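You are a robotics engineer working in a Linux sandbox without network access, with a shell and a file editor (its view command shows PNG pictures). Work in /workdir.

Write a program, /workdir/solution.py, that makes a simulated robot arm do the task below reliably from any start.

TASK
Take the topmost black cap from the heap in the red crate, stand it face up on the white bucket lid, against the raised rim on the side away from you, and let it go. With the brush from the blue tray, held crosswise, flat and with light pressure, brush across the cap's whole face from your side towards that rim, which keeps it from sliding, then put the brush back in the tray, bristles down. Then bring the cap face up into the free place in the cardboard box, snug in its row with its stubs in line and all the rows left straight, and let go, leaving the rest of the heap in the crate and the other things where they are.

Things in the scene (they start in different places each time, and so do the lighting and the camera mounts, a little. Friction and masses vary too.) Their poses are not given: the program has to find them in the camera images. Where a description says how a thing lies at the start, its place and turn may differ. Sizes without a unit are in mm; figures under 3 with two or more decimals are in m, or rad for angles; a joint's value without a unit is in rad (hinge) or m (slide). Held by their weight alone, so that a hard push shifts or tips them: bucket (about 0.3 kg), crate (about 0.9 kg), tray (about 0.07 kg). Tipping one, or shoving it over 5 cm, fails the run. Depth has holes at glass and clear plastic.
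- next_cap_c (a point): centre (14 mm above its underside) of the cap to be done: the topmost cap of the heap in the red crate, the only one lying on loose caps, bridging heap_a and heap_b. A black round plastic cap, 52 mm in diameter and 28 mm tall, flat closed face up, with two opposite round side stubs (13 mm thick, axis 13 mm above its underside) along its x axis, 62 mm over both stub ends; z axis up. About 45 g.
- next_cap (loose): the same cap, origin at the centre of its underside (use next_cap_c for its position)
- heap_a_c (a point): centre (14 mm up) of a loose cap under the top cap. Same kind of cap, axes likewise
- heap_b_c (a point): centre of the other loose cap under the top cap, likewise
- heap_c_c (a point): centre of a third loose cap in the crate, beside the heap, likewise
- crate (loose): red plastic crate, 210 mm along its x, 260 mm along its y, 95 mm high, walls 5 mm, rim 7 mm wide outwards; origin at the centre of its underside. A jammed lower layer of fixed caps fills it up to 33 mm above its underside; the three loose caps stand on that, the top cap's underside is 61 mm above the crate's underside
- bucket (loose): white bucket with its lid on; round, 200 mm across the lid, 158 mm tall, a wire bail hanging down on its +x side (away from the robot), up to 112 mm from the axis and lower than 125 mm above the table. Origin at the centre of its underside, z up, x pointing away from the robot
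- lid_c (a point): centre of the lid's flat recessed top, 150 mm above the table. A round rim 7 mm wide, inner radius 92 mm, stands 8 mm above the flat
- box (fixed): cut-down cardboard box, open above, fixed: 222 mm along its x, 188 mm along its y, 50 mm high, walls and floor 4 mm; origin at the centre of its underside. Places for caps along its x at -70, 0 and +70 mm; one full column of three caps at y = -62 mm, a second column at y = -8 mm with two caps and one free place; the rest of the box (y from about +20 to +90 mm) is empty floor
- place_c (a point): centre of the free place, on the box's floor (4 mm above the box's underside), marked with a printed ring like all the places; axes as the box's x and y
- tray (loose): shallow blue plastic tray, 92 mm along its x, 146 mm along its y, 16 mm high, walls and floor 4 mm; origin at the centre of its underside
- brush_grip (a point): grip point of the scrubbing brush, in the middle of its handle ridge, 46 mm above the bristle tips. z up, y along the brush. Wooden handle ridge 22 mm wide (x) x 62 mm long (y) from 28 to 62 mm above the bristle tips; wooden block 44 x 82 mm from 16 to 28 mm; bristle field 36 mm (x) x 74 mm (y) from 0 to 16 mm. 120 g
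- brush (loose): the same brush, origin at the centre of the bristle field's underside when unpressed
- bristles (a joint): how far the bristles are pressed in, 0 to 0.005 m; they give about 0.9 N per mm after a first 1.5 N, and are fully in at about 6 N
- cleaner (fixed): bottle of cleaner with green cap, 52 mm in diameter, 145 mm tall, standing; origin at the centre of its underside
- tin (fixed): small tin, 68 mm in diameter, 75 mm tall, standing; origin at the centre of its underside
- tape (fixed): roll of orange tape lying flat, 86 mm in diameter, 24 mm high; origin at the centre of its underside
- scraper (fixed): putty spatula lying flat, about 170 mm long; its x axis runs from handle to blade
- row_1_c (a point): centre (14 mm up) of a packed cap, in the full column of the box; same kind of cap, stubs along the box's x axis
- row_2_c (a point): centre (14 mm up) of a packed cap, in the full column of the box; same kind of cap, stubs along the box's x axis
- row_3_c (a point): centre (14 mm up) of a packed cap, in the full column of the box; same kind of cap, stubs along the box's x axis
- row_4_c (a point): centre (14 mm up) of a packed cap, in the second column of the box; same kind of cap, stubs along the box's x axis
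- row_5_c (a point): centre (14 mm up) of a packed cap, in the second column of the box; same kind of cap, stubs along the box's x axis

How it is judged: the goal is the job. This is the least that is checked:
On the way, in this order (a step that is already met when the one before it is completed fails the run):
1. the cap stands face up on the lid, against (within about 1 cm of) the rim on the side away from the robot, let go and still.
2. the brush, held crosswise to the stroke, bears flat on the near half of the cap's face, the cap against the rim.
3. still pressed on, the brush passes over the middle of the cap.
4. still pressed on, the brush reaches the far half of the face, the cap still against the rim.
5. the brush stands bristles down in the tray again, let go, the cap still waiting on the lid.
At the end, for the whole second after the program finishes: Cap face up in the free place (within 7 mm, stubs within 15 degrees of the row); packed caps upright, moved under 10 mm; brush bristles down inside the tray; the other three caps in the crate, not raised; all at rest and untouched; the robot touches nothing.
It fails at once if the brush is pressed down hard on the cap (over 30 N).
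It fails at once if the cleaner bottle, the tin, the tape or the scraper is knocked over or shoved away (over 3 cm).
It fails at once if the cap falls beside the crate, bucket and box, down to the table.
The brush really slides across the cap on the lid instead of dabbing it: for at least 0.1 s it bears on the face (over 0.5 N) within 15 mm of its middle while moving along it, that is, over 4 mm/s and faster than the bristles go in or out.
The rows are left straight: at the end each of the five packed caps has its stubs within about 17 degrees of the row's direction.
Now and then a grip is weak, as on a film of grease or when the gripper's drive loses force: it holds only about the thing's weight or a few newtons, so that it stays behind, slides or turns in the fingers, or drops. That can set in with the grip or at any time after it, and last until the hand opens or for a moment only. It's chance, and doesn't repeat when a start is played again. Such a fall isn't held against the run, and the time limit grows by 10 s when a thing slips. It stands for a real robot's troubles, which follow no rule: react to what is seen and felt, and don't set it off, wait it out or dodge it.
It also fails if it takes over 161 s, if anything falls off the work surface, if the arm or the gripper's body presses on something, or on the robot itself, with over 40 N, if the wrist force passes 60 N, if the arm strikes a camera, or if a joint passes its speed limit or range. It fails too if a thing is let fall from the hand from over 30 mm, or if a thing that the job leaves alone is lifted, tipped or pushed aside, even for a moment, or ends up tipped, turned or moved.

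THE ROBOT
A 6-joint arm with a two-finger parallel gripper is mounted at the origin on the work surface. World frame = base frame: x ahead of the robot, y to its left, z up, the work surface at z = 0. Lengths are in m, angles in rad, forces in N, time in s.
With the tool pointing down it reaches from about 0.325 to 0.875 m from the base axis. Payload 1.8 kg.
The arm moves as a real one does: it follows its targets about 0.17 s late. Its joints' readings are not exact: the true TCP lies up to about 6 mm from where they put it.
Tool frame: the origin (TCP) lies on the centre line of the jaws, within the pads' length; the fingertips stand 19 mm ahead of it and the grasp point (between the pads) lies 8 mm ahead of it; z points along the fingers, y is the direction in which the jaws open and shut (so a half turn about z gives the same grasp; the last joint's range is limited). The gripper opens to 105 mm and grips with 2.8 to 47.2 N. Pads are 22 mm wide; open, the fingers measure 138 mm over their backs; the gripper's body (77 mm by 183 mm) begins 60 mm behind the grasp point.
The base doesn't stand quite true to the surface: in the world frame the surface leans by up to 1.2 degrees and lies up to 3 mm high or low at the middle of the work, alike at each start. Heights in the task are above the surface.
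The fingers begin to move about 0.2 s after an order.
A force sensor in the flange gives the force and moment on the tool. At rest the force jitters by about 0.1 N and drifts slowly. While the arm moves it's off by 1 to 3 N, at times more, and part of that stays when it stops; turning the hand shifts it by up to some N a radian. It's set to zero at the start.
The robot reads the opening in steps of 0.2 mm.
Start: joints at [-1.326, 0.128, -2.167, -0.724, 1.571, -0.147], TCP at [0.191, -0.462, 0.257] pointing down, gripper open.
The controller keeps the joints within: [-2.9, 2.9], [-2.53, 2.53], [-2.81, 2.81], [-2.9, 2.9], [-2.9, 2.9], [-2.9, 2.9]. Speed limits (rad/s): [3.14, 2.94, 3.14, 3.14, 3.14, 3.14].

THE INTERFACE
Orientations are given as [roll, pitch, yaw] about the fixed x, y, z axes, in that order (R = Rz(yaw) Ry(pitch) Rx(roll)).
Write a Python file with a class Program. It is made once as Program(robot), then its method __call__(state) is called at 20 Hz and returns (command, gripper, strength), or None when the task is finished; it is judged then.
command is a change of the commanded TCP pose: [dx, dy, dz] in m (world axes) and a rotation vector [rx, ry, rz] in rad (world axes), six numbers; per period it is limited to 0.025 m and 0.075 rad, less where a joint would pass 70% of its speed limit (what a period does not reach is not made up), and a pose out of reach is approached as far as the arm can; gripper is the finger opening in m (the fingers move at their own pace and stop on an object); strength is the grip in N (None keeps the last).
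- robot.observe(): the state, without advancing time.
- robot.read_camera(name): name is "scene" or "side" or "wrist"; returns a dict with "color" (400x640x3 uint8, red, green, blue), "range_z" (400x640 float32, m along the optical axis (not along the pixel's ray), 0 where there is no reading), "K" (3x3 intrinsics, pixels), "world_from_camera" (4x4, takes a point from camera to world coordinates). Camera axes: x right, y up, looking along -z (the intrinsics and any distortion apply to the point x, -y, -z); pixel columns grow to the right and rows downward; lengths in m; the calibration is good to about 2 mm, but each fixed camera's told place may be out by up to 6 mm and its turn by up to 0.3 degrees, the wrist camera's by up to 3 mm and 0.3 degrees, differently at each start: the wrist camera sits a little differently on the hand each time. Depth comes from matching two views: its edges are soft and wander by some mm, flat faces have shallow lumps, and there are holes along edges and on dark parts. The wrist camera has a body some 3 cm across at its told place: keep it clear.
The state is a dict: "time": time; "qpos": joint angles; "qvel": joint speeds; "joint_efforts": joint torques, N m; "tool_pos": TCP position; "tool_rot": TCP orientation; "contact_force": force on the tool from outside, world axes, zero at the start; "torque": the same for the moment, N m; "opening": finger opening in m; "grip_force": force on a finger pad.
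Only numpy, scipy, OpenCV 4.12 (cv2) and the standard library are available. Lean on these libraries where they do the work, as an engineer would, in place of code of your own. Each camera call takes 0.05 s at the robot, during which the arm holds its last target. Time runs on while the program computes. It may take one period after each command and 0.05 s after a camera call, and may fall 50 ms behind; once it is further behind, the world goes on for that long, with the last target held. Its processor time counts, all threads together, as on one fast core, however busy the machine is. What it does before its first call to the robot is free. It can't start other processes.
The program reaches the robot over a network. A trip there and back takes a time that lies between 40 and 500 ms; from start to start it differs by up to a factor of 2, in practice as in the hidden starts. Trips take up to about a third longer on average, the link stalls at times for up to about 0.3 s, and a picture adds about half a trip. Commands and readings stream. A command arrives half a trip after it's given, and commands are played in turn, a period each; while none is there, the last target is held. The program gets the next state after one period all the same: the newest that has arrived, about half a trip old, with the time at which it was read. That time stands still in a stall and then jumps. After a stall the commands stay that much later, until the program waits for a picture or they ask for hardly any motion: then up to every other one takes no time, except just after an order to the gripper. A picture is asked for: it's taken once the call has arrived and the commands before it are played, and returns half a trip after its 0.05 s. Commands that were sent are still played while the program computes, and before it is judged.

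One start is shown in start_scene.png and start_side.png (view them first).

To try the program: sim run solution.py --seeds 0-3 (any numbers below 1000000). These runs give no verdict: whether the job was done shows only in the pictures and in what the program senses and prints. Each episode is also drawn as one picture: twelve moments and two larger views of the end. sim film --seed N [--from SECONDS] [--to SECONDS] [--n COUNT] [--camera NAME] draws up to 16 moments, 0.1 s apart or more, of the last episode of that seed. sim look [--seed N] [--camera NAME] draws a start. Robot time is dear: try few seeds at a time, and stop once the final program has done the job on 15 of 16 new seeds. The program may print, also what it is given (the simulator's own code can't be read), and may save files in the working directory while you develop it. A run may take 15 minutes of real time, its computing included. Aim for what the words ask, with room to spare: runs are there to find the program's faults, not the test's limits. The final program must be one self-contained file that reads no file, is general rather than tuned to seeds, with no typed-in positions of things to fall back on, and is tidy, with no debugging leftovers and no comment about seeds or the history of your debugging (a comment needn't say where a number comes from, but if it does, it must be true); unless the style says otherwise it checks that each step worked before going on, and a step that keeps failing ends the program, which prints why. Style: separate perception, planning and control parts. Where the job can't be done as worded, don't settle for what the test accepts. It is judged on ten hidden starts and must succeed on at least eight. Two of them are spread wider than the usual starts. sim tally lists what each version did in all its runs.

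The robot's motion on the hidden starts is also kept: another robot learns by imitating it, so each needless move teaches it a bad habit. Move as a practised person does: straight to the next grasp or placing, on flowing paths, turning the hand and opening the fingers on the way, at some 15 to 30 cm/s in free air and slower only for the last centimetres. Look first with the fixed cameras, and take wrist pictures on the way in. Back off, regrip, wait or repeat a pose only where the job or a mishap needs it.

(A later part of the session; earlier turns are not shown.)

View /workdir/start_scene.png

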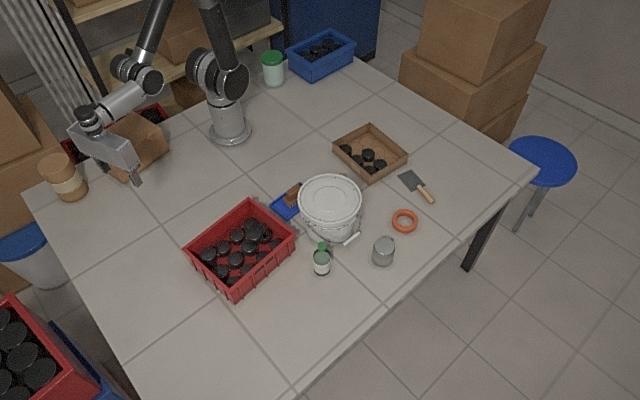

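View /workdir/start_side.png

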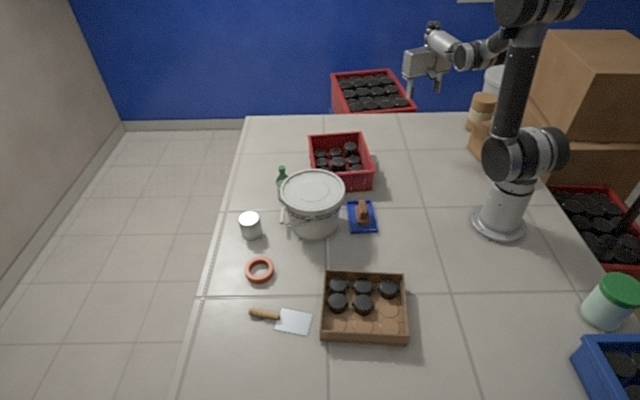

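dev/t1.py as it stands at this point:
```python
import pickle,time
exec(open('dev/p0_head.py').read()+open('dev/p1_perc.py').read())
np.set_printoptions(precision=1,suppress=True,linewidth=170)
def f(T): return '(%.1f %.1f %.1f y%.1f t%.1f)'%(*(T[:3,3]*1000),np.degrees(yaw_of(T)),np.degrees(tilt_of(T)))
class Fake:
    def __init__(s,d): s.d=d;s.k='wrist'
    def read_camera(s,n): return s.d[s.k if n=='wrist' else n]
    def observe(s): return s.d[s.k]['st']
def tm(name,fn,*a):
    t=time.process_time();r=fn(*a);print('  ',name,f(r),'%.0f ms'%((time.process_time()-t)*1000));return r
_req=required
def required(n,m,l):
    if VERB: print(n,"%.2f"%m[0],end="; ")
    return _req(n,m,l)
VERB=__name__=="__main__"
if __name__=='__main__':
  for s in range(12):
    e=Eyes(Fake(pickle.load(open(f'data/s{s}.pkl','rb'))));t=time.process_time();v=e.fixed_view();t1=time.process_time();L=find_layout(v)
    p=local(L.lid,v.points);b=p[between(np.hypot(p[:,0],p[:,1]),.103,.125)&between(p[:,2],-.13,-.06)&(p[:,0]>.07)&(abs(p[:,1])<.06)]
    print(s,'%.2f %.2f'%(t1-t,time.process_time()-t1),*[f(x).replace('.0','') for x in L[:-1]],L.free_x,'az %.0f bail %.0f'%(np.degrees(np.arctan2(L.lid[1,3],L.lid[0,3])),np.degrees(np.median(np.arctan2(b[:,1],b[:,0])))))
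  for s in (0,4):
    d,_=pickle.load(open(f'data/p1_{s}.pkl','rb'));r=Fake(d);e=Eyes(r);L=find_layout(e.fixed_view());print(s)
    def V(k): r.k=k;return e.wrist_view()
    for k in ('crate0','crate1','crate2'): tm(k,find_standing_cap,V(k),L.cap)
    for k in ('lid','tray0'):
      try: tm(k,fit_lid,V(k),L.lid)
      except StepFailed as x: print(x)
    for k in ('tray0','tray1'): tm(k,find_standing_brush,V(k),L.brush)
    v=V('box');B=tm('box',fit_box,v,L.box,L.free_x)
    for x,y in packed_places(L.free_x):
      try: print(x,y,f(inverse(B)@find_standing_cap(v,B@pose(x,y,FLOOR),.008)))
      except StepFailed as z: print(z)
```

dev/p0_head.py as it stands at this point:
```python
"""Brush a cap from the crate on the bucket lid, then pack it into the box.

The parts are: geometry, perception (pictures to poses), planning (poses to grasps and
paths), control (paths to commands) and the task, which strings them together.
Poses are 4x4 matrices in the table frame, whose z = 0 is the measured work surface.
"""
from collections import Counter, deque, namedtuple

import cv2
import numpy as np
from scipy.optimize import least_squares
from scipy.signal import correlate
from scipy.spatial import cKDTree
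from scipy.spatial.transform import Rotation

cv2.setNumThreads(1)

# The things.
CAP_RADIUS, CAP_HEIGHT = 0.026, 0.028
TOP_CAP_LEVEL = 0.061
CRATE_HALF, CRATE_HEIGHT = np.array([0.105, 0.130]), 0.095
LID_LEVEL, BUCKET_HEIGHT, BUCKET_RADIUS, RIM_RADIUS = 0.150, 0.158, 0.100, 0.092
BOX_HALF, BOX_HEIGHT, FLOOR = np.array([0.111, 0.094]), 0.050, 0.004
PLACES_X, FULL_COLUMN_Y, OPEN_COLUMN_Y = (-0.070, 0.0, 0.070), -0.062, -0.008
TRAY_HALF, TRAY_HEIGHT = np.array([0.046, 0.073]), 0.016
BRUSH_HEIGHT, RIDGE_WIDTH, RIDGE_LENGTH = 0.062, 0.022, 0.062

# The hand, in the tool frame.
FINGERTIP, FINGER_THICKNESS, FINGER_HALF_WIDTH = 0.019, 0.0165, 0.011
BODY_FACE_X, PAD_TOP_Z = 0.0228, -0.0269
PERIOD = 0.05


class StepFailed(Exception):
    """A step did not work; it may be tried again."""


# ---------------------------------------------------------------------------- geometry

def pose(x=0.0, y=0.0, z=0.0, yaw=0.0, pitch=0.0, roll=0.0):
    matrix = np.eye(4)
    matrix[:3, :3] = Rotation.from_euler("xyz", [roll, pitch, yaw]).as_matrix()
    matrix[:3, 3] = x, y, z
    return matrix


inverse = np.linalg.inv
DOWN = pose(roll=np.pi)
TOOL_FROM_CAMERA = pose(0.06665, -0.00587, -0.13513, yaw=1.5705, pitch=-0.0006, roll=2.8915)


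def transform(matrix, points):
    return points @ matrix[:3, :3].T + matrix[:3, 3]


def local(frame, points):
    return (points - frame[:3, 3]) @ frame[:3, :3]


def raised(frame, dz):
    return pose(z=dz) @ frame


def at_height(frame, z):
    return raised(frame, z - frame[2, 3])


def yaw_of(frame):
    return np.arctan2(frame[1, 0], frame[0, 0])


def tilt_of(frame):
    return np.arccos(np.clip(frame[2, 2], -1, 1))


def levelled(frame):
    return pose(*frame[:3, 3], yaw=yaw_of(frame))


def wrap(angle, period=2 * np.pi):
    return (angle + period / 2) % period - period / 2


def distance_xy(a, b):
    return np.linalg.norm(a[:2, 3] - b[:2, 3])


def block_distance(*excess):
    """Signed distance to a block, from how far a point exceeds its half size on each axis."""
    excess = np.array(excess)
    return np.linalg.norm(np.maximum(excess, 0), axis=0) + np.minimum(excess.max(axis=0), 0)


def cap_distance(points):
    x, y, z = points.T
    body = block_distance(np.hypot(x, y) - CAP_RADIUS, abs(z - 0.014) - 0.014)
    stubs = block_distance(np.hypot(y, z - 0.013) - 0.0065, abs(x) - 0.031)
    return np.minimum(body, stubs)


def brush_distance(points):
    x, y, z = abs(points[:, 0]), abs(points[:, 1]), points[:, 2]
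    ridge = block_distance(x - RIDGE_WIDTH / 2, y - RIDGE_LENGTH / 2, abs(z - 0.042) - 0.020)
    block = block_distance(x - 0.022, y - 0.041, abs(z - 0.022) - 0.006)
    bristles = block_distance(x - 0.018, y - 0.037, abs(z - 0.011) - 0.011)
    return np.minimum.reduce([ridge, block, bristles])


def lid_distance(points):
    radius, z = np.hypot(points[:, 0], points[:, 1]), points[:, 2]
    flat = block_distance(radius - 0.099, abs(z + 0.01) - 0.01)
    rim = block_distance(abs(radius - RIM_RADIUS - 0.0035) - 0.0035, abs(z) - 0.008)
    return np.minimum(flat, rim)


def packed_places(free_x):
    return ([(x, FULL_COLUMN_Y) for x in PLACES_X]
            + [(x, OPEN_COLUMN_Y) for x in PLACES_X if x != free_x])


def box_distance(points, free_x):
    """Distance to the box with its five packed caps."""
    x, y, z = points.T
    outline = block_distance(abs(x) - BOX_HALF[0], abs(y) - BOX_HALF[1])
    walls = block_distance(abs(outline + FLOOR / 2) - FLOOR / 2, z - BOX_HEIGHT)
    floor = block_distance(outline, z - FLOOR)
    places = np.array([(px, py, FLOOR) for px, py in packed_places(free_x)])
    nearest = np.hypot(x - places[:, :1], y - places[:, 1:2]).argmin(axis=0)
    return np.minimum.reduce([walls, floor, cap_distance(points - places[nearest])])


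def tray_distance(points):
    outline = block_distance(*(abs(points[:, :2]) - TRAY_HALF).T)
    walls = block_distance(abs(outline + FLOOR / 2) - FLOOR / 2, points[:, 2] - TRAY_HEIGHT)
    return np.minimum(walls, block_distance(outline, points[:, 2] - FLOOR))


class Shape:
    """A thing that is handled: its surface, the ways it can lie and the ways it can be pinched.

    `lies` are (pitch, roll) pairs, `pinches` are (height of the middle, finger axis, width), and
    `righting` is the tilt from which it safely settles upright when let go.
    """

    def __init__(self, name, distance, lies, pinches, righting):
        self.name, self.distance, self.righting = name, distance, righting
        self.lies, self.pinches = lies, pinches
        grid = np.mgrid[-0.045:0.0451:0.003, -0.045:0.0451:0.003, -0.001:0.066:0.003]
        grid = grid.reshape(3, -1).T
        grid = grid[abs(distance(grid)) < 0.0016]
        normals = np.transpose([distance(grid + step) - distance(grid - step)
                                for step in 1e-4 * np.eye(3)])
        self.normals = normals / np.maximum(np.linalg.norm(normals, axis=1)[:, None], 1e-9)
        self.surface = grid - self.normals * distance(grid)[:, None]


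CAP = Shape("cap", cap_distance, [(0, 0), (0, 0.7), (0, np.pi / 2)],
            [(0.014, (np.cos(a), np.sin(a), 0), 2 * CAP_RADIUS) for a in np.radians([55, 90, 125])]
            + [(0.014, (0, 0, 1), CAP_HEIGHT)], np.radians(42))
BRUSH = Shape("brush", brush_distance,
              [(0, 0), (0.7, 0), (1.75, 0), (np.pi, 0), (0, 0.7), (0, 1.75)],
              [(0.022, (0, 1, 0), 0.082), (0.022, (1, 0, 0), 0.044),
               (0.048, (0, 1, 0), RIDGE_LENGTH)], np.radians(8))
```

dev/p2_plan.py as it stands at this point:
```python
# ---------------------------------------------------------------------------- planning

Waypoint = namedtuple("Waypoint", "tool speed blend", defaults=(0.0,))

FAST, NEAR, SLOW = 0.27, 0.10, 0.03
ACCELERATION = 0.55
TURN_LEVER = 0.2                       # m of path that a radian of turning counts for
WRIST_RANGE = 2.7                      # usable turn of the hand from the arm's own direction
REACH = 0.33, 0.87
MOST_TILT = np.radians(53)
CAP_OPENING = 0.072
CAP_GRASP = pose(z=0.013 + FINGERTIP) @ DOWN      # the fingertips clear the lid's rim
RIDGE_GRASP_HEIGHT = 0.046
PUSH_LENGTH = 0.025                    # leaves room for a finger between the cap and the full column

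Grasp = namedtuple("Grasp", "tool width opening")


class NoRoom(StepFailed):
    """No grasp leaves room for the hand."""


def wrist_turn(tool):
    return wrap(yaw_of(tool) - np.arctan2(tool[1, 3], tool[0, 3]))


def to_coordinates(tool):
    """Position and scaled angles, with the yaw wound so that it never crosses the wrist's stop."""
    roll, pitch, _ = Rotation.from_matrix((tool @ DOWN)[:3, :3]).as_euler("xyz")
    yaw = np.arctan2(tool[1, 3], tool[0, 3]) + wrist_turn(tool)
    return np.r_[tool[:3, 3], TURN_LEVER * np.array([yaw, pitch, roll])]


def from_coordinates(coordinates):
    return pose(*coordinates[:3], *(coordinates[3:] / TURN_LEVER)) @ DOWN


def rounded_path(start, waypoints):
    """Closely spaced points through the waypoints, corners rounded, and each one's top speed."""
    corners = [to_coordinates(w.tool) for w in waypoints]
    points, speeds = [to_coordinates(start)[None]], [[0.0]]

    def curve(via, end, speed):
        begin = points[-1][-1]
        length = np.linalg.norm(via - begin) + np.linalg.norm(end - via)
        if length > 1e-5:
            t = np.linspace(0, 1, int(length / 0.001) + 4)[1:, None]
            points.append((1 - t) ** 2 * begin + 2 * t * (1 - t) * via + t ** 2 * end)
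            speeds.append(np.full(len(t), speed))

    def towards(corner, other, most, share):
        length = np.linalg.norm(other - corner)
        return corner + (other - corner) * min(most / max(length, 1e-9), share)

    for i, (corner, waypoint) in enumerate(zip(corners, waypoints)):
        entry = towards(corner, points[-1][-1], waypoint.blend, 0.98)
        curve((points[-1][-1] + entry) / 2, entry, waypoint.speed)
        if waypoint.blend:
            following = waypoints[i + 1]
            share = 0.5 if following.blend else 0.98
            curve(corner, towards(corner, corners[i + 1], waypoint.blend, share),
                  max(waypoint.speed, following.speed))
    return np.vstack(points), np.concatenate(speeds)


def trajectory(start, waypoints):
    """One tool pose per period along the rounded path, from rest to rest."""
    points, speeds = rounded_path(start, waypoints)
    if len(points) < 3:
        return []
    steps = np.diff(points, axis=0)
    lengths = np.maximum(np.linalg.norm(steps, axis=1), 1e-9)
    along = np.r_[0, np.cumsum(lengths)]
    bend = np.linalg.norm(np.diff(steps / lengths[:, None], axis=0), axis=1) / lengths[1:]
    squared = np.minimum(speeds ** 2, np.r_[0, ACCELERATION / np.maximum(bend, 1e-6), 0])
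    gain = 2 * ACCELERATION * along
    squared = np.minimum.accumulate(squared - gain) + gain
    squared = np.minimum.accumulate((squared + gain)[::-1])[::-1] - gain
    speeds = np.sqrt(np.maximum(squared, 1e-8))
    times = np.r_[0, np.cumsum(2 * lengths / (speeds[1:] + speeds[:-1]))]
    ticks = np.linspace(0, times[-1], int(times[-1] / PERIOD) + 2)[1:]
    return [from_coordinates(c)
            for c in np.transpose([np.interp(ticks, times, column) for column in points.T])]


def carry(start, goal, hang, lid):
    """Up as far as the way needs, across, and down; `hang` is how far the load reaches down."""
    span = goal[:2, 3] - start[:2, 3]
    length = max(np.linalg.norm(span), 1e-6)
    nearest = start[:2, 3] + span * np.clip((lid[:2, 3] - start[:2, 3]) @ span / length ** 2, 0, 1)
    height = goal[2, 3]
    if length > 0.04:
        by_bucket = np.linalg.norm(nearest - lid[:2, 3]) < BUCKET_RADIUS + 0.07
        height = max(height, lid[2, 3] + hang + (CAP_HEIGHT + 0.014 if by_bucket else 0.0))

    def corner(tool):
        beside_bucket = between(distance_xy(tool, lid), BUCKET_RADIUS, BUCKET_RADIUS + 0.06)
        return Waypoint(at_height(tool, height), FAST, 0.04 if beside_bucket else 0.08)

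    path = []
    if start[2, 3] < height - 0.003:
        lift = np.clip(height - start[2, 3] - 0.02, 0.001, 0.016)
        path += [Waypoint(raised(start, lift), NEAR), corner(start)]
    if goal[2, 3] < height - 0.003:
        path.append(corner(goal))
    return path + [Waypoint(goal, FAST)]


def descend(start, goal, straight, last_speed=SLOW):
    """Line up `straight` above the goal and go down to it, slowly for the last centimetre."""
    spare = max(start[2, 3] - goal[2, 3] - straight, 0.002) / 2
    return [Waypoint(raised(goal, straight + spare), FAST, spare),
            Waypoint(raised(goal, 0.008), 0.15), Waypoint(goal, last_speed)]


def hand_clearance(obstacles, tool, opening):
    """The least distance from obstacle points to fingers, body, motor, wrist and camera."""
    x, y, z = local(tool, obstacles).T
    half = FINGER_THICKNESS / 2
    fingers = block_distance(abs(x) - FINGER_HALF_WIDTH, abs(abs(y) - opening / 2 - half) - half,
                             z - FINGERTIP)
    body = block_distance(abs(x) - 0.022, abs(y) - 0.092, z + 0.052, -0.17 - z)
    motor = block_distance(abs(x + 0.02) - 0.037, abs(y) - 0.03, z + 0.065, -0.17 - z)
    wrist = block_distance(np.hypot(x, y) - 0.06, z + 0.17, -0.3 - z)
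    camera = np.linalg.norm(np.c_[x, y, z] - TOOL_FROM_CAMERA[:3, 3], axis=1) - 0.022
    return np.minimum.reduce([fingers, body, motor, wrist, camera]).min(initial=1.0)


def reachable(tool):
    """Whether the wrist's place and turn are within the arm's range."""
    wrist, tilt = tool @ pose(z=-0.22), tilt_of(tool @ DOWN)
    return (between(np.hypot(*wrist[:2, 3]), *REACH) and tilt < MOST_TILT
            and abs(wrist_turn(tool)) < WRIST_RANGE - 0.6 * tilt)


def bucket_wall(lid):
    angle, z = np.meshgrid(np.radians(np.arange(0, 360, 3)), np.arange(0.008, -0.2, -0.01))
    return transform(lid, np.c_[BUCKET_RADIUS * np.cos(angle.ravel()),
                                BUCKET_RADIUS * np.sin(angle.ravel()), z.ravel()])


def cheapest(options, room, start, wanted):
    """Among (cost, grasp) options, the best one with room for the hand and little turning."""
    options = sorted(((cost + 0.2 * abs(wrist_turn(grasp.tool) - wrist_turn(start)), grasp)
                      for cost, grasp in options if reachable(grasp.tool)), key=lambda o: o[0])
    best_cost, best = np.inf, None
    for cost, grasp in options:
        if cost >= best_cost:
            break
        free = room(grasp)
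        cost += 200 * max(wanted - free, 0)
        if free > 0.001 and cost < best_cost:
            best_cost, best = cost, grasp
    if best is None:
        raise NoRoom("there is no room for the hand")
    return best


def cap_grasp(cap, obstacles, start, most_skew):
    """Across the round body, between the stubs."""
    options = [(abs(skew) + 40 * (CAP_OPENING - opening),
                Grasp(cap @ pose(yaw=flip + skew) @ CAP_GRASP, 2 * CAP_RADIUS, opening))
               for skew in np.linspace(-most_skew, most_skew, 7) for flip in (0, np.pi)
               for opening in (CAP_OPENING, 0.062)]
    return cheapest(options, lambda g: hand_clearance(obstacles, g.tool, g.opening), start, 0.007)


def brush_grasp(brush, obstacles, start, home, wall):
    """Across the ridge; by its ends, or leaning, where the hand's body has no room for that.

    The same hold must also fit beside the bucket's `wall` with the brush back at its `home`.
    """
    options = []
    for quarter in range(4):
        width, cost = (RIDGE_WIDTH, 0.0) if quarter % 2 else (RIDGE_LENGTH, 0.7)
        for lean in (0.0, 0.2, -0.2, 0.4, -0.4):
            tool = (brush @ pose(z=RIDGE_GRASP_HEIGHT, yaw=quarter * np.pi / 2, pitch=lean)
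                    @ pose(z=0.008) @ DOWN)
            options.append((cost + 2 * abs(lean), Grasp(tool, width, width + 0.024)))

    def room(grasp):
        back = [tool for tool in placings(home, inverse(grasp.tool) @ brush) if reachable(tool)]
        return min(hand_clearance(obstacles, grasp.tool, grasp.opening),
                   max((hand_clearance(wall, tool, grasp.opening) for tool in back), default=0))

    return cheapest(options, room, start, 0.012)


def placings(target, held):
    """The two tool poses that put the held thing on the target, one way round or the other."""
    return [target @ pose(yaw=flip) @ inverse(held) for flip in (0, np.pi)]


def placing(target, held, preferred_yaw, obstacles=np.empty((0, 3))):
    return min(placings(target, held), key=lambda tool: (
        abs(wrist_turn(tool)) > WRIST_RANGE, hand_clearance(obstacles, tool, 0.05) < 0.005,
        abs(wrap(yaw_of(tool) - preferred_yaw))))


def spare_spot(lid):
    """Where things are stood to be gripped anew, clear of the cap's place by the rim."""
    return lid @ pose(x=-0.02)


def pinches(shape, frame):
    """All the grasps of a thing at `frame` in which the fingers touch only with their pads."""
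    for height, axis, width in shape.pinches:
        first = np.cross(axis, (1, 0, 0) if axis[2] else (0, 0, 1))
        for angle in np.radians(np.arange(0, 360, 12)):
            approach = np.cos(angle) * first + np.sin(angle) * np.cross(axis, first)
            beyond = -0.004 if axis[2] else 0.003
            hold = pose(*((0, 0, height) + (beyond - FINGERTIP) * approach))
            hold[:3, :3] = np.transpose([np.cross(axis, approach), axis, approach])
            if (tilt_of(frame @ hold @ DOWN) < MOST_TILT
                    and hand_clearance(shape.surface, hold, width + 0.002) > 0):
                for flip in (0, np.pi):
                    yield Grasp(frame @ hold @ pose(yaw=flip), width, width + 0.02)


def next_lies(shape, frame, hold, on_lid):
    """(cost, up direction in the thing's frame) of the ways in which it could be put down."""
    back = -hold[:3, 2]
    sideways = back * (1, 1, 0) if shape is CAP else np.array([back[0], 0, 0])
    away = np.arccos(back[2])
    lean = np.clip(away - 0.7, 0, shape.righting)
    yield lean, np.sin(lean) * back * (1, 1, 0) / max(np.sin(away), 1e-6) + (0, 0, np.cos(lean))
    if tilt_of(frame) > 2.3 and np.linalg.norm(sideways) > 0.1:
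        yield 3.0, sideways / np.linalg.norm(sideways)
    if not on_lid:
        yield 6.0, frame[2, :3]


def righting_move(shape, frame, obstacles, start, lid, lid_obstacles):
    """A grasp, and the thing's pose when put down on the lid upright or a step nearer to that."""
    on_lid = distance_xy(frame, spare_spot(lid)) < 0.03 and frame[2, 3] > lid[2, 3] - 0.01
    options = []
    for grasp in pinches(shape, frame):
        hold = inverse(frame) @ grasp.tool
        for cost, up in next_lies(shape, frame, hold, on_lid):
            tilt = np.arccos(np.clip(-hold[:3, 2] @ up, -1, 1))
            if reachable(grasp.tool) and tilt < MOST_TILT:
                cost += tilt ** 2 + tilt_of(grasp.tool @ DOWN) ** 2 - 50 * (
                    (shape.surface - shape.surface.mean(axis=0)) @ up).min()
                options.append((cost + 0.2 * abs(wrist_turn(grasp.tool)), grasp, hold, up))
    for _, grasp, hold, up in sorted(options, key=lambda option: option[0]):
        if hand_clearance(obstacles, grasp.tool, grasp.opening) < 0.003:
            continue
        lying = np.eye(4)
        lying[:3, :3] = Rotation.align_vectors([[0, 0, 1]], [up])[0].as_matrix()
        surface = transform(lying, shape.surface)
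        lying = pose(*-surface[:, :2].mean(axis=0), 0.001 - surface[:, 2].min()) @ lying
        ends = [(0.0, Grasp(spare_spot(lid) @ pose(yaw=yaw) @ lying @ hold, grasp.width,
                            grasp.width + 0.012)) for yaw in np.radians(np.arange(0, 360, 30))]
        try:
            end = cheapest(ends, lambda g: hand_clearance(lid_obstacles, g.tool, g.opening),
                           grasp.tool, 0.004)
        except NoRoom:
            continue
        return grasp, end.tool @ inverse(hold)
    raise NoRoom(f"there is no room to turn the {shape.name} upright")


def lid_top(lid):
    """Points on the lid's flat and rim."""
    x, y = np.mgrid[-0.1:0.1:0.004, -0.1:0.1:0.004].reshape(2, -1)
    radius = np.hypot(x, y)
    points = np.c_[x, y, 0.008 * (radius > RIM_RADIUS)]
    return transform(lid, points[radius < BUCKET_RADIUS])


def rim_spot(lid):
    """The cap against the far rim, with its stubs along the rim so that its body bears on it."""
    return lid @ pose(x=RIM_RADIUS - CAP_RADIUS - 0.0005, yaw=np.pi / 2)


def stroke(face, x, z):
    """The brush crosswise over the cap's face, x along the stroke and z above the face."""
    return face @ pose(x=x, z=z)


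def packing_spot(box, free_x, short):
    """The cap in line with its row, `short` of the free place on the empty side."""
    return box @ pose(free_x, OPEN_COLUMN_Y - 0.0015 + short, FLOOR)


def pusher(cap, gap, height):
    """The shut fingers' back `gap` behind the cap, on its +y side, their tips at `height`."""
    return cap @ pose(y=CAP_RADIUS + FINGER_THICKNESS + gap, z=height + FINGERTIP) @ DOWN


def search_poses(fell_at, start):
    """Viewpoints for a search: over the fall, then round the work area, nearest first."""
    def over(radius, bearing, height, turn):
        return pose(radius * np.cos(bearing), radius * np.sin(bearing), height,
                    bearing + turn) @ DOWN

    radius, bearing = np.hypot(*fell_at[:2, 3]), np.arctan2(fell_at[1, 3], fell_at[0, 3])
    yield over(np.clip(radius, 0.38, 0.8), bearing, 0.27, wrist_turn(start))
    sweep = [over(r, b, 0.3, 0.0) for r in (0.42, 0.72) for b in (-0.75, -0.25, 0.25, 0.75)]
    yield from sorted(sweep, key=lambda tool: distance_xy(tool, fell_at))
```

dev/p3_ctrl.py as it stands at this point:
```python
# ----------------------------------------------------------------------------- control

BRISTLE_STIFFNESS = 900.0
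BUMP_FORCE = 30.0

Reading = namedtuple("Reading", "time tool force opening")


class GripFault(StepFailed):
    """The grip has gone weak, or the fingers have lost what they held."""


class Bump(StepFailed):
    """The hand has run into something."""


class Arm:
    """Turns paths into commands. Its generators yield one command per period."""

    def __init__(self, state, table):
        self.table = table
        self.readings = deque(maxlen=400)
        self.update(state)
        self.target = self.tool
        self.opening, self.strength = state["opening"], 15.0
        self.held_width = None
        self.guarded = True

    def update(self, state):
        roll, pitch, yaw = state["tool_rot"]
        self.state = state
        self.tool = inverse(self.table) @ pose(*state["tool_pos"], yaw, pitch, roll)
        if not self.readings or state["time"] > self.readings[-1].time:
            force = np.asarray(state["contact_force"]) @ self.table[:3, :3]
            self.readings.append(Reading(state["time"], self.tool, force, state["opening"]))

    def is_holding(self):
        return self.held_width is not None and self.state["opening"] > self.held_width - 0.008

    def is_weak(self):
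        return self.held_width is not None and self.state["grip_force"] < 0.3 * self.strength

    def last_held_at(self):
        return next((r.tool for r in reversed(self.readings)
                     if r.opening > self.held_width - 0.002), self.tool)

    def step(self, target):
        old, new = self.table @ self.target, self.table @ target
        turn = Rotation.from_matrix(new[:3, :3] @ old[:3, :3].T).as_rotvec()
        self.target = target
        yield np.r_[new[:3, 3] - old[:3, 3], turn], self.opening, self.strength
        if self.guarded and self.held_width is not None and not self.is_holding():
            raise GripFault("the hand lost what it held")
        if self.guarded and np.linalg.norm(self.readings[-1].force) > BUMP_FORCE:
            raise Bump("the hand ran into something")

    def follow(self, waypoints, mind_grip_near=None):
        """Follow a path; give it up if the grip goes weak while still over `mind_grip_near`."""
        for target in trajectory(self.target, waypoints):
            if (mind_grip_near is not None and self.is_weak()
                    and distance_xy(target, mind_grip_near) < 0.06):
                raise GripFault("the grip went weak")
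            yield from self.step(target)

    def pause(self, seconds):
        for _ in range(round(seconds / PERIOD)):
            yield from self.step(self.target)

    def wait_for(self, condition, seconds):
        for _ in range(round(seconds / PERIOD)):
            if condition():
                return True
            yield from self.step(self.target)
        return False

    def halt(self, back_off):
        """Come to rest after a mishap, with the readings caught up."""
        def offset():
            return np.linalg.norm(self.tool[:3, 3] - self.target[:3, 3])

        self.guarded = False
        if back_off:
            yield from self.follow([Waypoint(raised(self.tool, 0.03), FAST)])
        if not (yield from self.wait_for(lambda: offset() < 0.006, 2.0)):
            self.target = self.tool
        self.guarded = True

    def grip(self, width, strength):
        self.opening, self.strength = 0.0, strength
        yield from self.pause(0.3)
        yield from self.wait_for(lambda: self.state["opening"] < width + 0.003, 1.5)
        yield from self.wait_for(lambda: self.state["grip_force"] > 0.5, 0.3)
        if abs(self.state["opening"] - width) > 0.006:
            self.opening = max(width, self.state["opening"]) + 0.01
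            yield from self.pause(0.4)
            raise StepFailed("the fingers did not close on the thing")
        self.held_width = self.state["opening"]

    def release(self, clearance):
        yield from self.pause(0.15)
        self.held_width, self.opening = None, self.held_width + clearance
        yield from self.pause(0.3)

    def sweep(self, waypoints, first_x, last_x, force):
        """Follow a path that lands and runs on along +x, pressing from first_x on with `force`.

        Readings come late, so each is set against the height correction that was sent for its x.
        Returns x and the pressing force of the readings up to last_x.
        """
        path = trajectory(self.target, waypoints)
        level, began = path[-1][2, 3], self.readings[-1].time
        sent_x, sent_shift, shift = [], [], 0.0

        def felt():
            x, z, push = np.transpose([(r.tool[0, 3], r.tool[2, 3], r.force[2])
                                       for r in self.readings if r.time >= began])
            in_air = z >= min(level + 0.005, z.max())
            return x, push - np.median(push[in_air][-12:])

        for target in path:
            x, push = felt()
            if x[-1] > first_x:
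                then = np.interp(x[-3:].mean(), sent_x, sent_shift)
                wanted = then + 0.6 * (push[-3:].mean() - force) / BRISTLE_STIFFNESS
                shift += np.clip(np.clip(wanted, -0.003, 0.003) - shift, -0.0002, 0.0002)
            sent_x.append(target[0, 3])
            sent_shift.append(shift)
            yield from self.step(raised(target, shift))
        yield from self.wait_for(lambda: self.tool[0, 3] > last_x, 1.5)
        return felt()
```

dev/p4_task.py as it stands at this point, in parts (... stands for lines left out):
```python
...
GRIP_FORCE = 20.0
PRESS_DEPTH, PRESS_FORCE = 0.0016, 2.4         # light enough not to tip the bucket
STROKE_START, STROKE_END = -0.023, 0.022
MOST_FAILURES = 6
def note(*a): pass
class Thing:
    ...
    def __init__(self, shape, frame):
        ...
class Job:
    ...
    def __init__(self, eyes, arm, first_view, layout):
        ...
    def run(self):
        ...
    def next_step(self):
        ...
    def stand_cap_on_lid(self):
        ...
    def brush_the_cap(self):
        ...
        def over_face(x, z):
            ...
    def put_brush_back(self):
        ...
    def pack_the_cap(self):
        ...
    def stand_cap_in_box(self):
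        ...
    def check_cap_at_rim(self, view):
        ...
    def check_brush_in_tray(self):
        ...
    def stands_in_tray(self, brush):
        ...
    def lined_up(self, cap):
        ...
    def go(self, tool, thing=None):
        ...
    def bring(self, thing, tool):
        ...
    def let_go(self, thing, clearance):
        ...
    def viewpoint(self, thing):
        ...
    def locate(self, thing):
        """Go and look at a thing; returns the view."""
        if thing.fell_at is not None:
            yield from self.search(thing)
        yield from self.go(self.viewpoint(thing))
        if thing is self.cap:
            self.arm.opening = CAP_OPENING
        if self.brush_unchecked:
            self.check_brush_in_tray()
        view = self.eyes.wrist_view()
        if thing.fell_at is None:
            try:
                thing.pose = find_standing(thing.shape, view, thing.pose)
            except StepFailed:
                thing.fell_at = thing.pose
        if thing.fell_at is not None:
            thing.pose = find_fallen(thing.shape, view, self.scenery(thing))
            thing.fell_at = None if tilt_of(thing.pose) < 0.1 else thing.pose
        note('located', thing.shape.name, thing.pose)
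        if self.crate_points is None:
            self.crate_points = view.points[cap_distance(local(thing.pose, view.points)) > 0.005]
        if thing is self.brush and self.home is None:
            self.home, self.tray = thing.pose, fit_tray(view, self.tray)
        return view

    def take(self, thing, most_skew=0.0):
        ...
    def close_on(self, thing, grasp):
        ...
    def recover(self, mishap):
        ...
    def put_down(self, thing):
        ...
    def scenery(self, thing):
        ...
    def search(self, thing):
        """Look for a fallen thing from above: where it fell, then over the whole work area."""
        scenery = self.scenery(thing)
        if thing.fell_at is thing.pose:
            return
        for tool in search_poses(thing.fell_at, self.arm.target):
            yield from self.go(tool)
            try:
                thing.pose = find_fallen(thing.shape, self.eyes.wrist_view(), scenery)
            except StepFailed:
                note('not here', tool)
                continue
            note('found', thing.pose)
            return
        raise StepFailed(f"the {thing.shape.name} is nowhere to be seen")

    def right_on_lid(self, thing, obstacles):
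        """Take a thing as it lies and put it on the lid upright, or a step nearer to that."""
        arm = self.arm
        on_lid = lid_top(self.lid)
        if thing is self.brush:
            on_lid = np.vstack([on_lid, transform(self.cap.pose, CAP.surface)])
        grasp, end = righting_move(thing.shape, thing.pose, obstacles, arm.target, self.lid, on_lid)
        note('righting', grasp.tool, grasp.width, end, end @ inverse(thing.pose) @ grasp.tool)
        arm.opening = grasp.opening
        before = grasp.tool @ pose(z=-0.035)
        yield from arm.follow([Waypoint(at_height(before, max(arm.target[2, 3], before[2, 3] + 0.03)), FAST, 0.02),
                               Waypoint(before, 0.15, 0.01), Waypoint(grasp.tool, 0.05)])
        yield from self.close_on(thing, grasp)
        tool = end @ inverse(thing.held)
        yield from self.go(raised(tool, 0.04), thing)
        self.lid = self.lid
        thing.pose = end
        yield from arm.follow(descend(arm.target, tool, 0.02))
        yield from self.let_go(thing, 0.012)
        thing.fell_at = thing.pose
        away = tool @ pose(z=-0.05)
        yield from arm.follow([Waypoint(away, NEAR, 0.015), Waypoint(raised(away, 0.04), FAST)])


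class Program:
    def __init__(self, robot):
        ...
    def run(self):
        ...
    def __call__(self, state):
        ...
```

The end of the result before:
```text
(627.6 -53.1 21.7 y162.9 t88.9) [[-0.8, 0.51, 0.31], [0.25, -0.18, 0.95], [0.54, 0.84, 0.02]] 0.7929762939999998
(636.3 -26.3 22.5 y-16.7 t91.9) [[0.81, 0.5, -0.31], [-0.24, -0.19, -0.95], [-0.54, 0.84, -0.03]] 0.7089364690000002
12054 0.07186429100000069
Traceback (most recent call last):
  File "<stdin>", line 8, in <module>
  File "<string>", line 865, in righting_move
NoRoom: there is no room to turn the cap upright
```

```bash
cd /workdir; python3 - <<'E'
s=open('dev/p0_head.py').read()
a=s.index('CAP = Shape(')
s=s[:a]+'''def cap_pinch(angle):
    """Across the cap at an angle to its stubs; where they are in the way, reach past them."""
    over_stubs = 0.062 * abs(np.cos(angle)) + 0.013 * abs(np.sin(angle))
    return Pinch(0.014, (np.cos(angle), np.sin(angle), 0), max(over_stubs, 2 * CAP_RADIUS),
                 0.015 if over_stubs > 2 * CAP_RADIUS else 0.003)


CAP = Shape("cap", cap_distance, [(0, 0), (0, 0.7), (0, np.pi / 2)],
            [cap_pinch(angle) for angle in np.radians(np.arange(0, 180, 18))]
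            + [Pinch(0.014, (0, 0, 1), CAP_HEIGHT, -0.004)], np.radians(42))
BRUSH = Shape("brush", brush_distance,
              [(0, 0), (0.7, 0), (1.75, 0), (np.pi, 0), (0, 0.7), (0, 1.75)],
              [Pinch(0.022, (0, 1, 0), 0.082, 0.006), Pinch(0.022, (1, 0, 0), 0.044, 0.006),
               Pinch(0.048, (0, 1, 0), RIDGE_LENGTH, 0.003)], np.radians(8))


'''
s=s.replace('''class Shape:''','''# The height of a pinch's middle, the axis of the jaws, and how far the fingertips pass the middle.
Pinch = namedtuple("Pinch", "height axis width beyond")


class Shape:''').replace('''    `lies` are (pitch, roll) pairs, `pinches` are (height of the middle, finger axis, width), and
    `righting` is the tilt from which it safely settles upright when let go.''','''    `lies` are (pitch, roll) pairs; `righting` is a tilt from which it settles upright when let go.''')
open('dev/p0_head.py','w').write(s)
s=open('dev/p2_plan.py').read()
s=s.replace("for height, axis, width in shape.pinches","for height, axis, width, beyond in shape.pinches").replace("            beyond = -0.004 if axis[2] else 0.003\n","")
s=s.replace("yield Grasp(frame @ hold @ pose(yaw=flip), width, width + 0.02)","yield Grasp(frame @ hold @ pose(yaw=flip), width, width + 0.02)")
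open('dev/p2_plan.py','w').write(s)
s=open('dev/p3_ctrl.py').read()
s=s.replace("self.held_width - 0.008","self.held_width - 0.013").replace('width) > 0.006','width) > 0.012')
open('dev/p3_ctrl.py','w').write(s)
s=open('dev/p4_task.py').read()
s=s.replace('''            thing.pose = find_fallen(thing.shape, view, self.scenery(thing))
            thing.fell_at = None if tilt_of(thing.pose) < 0.1 else thing.pose
''','''            view = self.watch_until_still(thing, view)
''')
s=s.replace('''    def right_on_lid''','''    def watch_until_still(self, thing, view):
        """Find a fallen thing close by; a cap on its side may still be rolling."""
        scenery = self.scenery(thing)
        for _ in range(8):
            before, thing.pose = thing.pose, find_fallen(thing.shape, view, scenery)
            note('watch', thing.pose)
            middles = [transform(frame, thing.shape.surface).mean(axis=0)
                       for frame in (before, thing.pose)]
            if np.linalg.norm(middles[0] - middles[1]) < 0.005:
                break
            view = self.eyes.wrist_view()
        thing.fell_at = None if tilt_of(thing.pose) < 0.1 else thing.pose
        return view

    def right_on_lid''')
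s=s.replace('''        scenery = self.scenery(thing)
        if thing.fell_at is thing.pose:
            return
''','''        scenery = self.scenery(thing)
''').replace('''        if thing.fell_at is not None:
            yield from self.search(thing)
''','''        if thing.fell_at is not None and not thing.roughly_known:
            yield from self.search(thing)
''').replace('''        if thing.fell_at is None:
            try:''','''        thing.roughly_known = False
        if thing.fell_at is None:
            try:''').replace("        self.lid = self.lid\n","").replace('''        thing.fell_at = thing.pose
        away''','''        thing.fell_at, thing.roughly_known = thing.pose, True
        away''').replace('''way up


class Job''','''way up
        self.roughly_known = False             # it is near `pose`, whichever way up


class Job''')
open('dev/p4_task.py','w').write(s)
E
cat > dev/t3.py <<'E'
exec(open('/workdir/dev/lib.py').read())
r=Replay(911);r.i=-1;fv=r.eyes.fixed_view();L=r.layout
p=fv.points[fv.points[:,2]>.006];p=p[cap_distance(local(L.cap,p))>.01];tree=cKDTree(np.vstack([p-(0,0,.005),lid_top(L.lid)]))
v=r.view(4);c=find_fallen(CAP,v,tree)
ob=obstacles_around(CAP,v,c)
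for cc in (c,c@pose(z=.028,roll=np.pi)):
    t=time.process_time()
    try: g,e=righting_move(CAP,cc,np.vstack([ob,bucket_wall(L.lid)]),v.tool,L.lid,lid_top(L.lid));print(f(g.tool@DOWN),g.width,f(e),f(e@inverse(cc)@g.tool@DOWN),time.process_time()-t)
    except StepFailed as z: print(z)
x,y=np.mgrid[-.25:.25:.004,-.25:.25:.004].reshape(2,-1);tab=np.c_[x+.5,y-.1,0*x]
for sh,lies in ((CAP,[(np.pi,0),(0,1.57)]),(BRUSH,[(1.57,0),(1.88,0),(np.pi,0),(0,1.57),(0,1.85)])):
  for pi,ro in lies:
    for yaw in (0,1,2,4):
        T=pose(.5,-.1,0,yaw,pi,ro);T=raised(T,-transform(T,sh.surface)[:,2].min());t=time.process_time()
        try: g,e=righting_move(sh,T,tab,v.tool,L.lid,lid_top(L.lid));print(sh.name,pi,ro,f(g.tool@DOWN),round(g.width,3),f(e),f(e@inverse(T)@g.tool@DOWN),round(time.process_time()-t,2))
        except StepFailed as z: print(sh.name,pi,ro,z)
E
python3 dev/t3.py
```

```text
there is no room to turn the cap upright
there is no room to turn the cap upright
cap 3.141592653589793 0 (508.7 -106.3 25.9 y-36.0 t42.0) 0.052 (643.3 109.7 179.0 y-114.0 t90.0) (645.2 108.8 189.7 y-24.0 t48.0) 0.31
cap 3.141592653589793 0 (510.0 -96.1 25.9 y21.3 t42.0) 0.052 (644.7 95.8 179.0 y-54.0 t90.0) (646.4 97.0 189.7 y36.0 t48.0) 0.35
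cap 3.141592653589793 0 (509.3 -105.3 25.9 y-29.4 t42.0) 0.052 (642.1 105.5 179.0 y-96.0 t90.0) (644.2 105.2 189.7 y-6.0 t48.0) 0.32
cap 3.141592653589793 0 (510.4 -97.6 25.9 y13.2 t42.0) 0.052 (644.7 95.8 179.0 y126.0 t90.0) (646.4 97.0 189.7 y36.0 t48.0) 0.34
cap 0 1.57 (500.0 -116.3 29.2 y-90.0 t36.0) 0.062 (656.0 107.3 157.2 y0.0 t13.9) (656.0 106.6 173.9 y-90.0 t40.1) 0.26
cap 0 1.57 (513.8 -108.8 29.2 y-32.7 t36.0) 0.062 (652.7 104.0 157.2 y90.0 t13.9) (653.4 104.0 173.9 y-0.0 t40.1) 0.23
cap 0 1.57 (514.9 -93.2 29.2 y24.6 t36.0) 0.062 (653.1 102.3 157.2 y120.0 t13.9) (653.8 102.7 173.9 y30.0 t40.1) 0.23
cap 0 1.57 (487.6 -89.3 29.2 y-40.8 t36.0) 0.062 (659.3 104.0 157.2 y-90.0 t13.9) (658.6 104.0 173.9 y-0.0 t40.1) 0.14
brush 1.57 0 (559.9 -100.0 32.7 y0.0 t48.0) 0.062 (655.2 103.6 151.6 y30.0 t1.9) (647.7 99.2 211.8 y30.0 t40.1) 0.04
brush 1.57 0 (532.4 -49.6 32.7 y57.3 t48.0) 0.062 (655.6 103.2 151.6 y60.0 t1.9) (651.2 95.7 211.8 y60.0 t40.1) 0.04
brush 1.57 0 (486.8 -71.2 30.7 y-65.4 t48.0) 0.082 (656.4 103.2 151.6 y120.0 t1.9) (660.3 96.6 183.5 y-60.0 t40.1) 0.08
brush 1.57 0 (479.3 -124.0 30.7 y49.2 t48.0) 0.082 (656.4 104.8 151.6 y-120.0 t1.9) (660.3 111.4 183.5 y60.0 t40.1) 0.08
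brush 1.88 0 (547.3 -100.0 30.7 y0.0 t5.7) 0.062 (634.2 91.4 180.3 y-150.0 t107.7) (675.2 115.1 181.7 y30.0 t5.7) 0.07
brush 1.88 0 (525.6 -60.2 30.7 y57.3 t5.7) 0.062 (643.4 82.2 180.3 y-120.0 t107.7) (667.1 123.2 181.7 y60.0 t5.7) 0.07
brush 1.88 0 (490.7 -79.8 35.6 y-65.4 t5.7) 0.082 (668.6 82.2 180.3 y-60.0 t107.7) (657.5 101.5 186.6 y-60.0 t5.7) 0.07
brush 1.88 0 (485.5 -116.8 35.6 y49.2 t5.7) 0.082 (668.6 125.8 180.3 y60.0 t107.7) (657.5 106.5 186.6 y60.0 t5.7) 0.07
brush 3.141592653589793 0 (508.7 -100.0 49.7 y0.0 t42.0) 0.082 (633.1 90.8 173.0 y48.2 t90.0) (643.8 97.0 181.7 y30.0 t48.0) 0.08
brush 3.141592653589793 0 (504.7 -92.7 49.7 y57.3 t42.0) 0.082 (656.0 77.6 173.0 y90.0 t90.0) (656.0 89.9 181.7 y90.0 t48.0) 0.08
brush 3.141592653589793 0 (503.6 -107.9 49.7 y-65.4 t42.0) 0.082 (633.1 117.2 173.0 y154.8 t90.0) (643.8 111.0 181.7 y-30.0 t48.0) 0.09
brush 3.141592653589793 0 (505.7 -93.4 49.7 y49.2 t42.0) 0.082 (642.8 81.1 173.0 y-122.2 t90.0) (649.0 91.8 181.7 y60.0 t48.0) 0.09
brush 0 1.57 (500.0 -131.7 49.7 y-90.0 t48.0) 0.044 (655.6 104.8 152.2 y30.0 t1.9) (651.7 111.4 184.1 y-60.0 t40.1) 0.06
brush 0 1.57 (526.6 -117.1 49.7 y-32.7 t48.0) 0.044 (655.1 104.0 152.2 y90.0 t1.9) (647.5 104.0 184.1 y-0.0 t40.1) 0.06
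brush 0 1.57 (528.8 -86.8 49.7 y24.6 t48.0) 0.044 (655.2 103.6 152.2 y120.0 t1.9) (648.6 99.7 184.1 y30.0 t40.1) 0.06
brush 0 1.57 (476.0 -79.3 49.7 y-40.8 t48.0) 0.044 (656.8 103.6 152.2 y-120.0 t1.9) (663.4 99.7 184.1 y-30.0 t40.1) 0.06
brush 0 1.85 (500.0 -131.4 49.1 y-90.0 t52.0) 0.044 (654.2 107.2 156.0 y30.0 t8.0) (651.0 112.6 186.8 y-60.0 t46.0) 0.06
brush 0 1.85 (526.4 -117.0 49.1 y-32.7 t52.0) 0.044 (652.3 104.0 156.0 y90.0 t8.0) (646.0 104.0 186.8 y-0.0 t46.0) 0.06
brush 0 1.85 (528.5 -86.9 49.1 y24.6 t52.0) 0.044 (652.8 102.2 156.0 y120.0 t8.0) (647.4 99.0 186.8 y30.0 t46.0) 0.06
brush 0 1.85 (476.2 -79.5 49.1 y-40.8 t52.0) 0.044 (659.2 102.2 156.0 y-120.0 t8.0) (664.6 99.0 186.8 y-30.0 t46.0) 0.06
```

```bash
cd /workdir; sed -i 's/MOST_TILT = np.radians(53)/MOST_TILT = np.radians(57)/; s/for angle in np.radians(np.arange(0, 360, 12)):/for angle in np.radians(np.arange(0, 360, 10)):/' dev/p2_plan.py; cat > dev/t4.py <<'E'
exec(open('dev/t3.py').read().split('for cc')[0])
W=bucket_wall(L.lid);print(f(L.lid))
for g in pinches(CAP,c):
    a,b=hand_clearance(ob,g.tool,g.opening),hand_clearance(W,g.tool,g.opening)
    if b>0.003 and reachable(g.tool) and a>-.003:
        i=np.argmin([hand_clearance(ob[k:k+50],g.tool,g.opening) for k in range(0,len(ob),50)])*50;j=i+np.argmin([hand_clearance(ob[k:k+1],g.tool,g.opening) for k in range(i,i+50)])
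        print(f(g.tool@DOWN),round(g.width,3),round(a,4),round(b,4),ob[j]*1000,local(g.tool,ob[j])*1000)
E
python3 dev/t4.py; python3 dev/t3.py | grep -E "room|1.88"
```

```text
(676.0 104.0 150.0 y0.0 t0.0)
(631.5 -40.3 26.0 y-107.4 t12.4) 0.058 0.0004 0.0093 [592.  -36.    7.3] [11.4 39.9 14.3]
(631.3 -41.0 25.8 y73.3 t22.2) 0.058 -0.0001 0.0224 [592. -28.   3.] [ -7.5 -42.7  18.9]
(631.3 -41.0 25.8 y-106.7 t22.2) 0.058 -0.0001 0.0231 [592. -28.   3.] [ 7.5 42.7 18.9]
(631.2 -41.6 25.5 y74.0 t32.1) 0.058 -0.0011 0.0379 [592. -28.   3.] [ -9.9 -42.7  17.4]
(631.2 -41.6 25.5 y-106.0 t32.1) 0.058 -0.0011 0.0379 [592. -28.   3.] [ 9.9 42.7 17.4]
(631.0 -42.1 25.0 y74.9 t42.0) 0.058 0.0005 0.0368 [596.  -28.   10.3] [ -6.5 -38.4  11. ]
(631.0 -42.1 25.0 y-105.1 t42.0) 0.058 0.0005 0.0368 [596.  -28.   10.3] [ 6.5 38.4 11. ]
(630.9 -42.5 24.5 y76.2 t52.0) 0.058 0.0005 0.0365 [596.  -28.   10.3] [ -7.6 -38.4   9.8]
(630.9 -42.5 24.5 y-103.8 t52.0) 0.058 0.0005 0.0365 [596.  -28.   10.3] [ 7.6 38.4  9.8]
there is no room to turn the cap upright
there is no room to turn the cap upright
brush 1.88 0 (557.6 -100.0 25.5 y0.0 t47.7) 0.062 (652.8 102.2 153.5 y30.0 t8.0) (647.7 99.2 210.9 y30.0 t52.0) 0.04
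brush 1.88 0 (531.1 -51.6 25.5 y57.3 t47.7) 0.062 (654.2 100.8 153.5 y60.0 t8.0) (651.2 95.7 210.9 y60.0 t52.0) 0.05
brush 1.88 0 (487.3 -72.2 31.4 y-65.4 t47.7) 0.082 (657.8 100.8 153.5 y120.0 t8.0) (661.4 94.6 183.3 y-60.0 t52.0) 0.05
brush 1.88 0 (480.0 -123.1 31.4 y49.2 t47.7) 0.082 (657.8 107.2 153.5 y-120.0 t8.0) (661.4 113.4 183.3 y60.0 t52.0) 0.05
```

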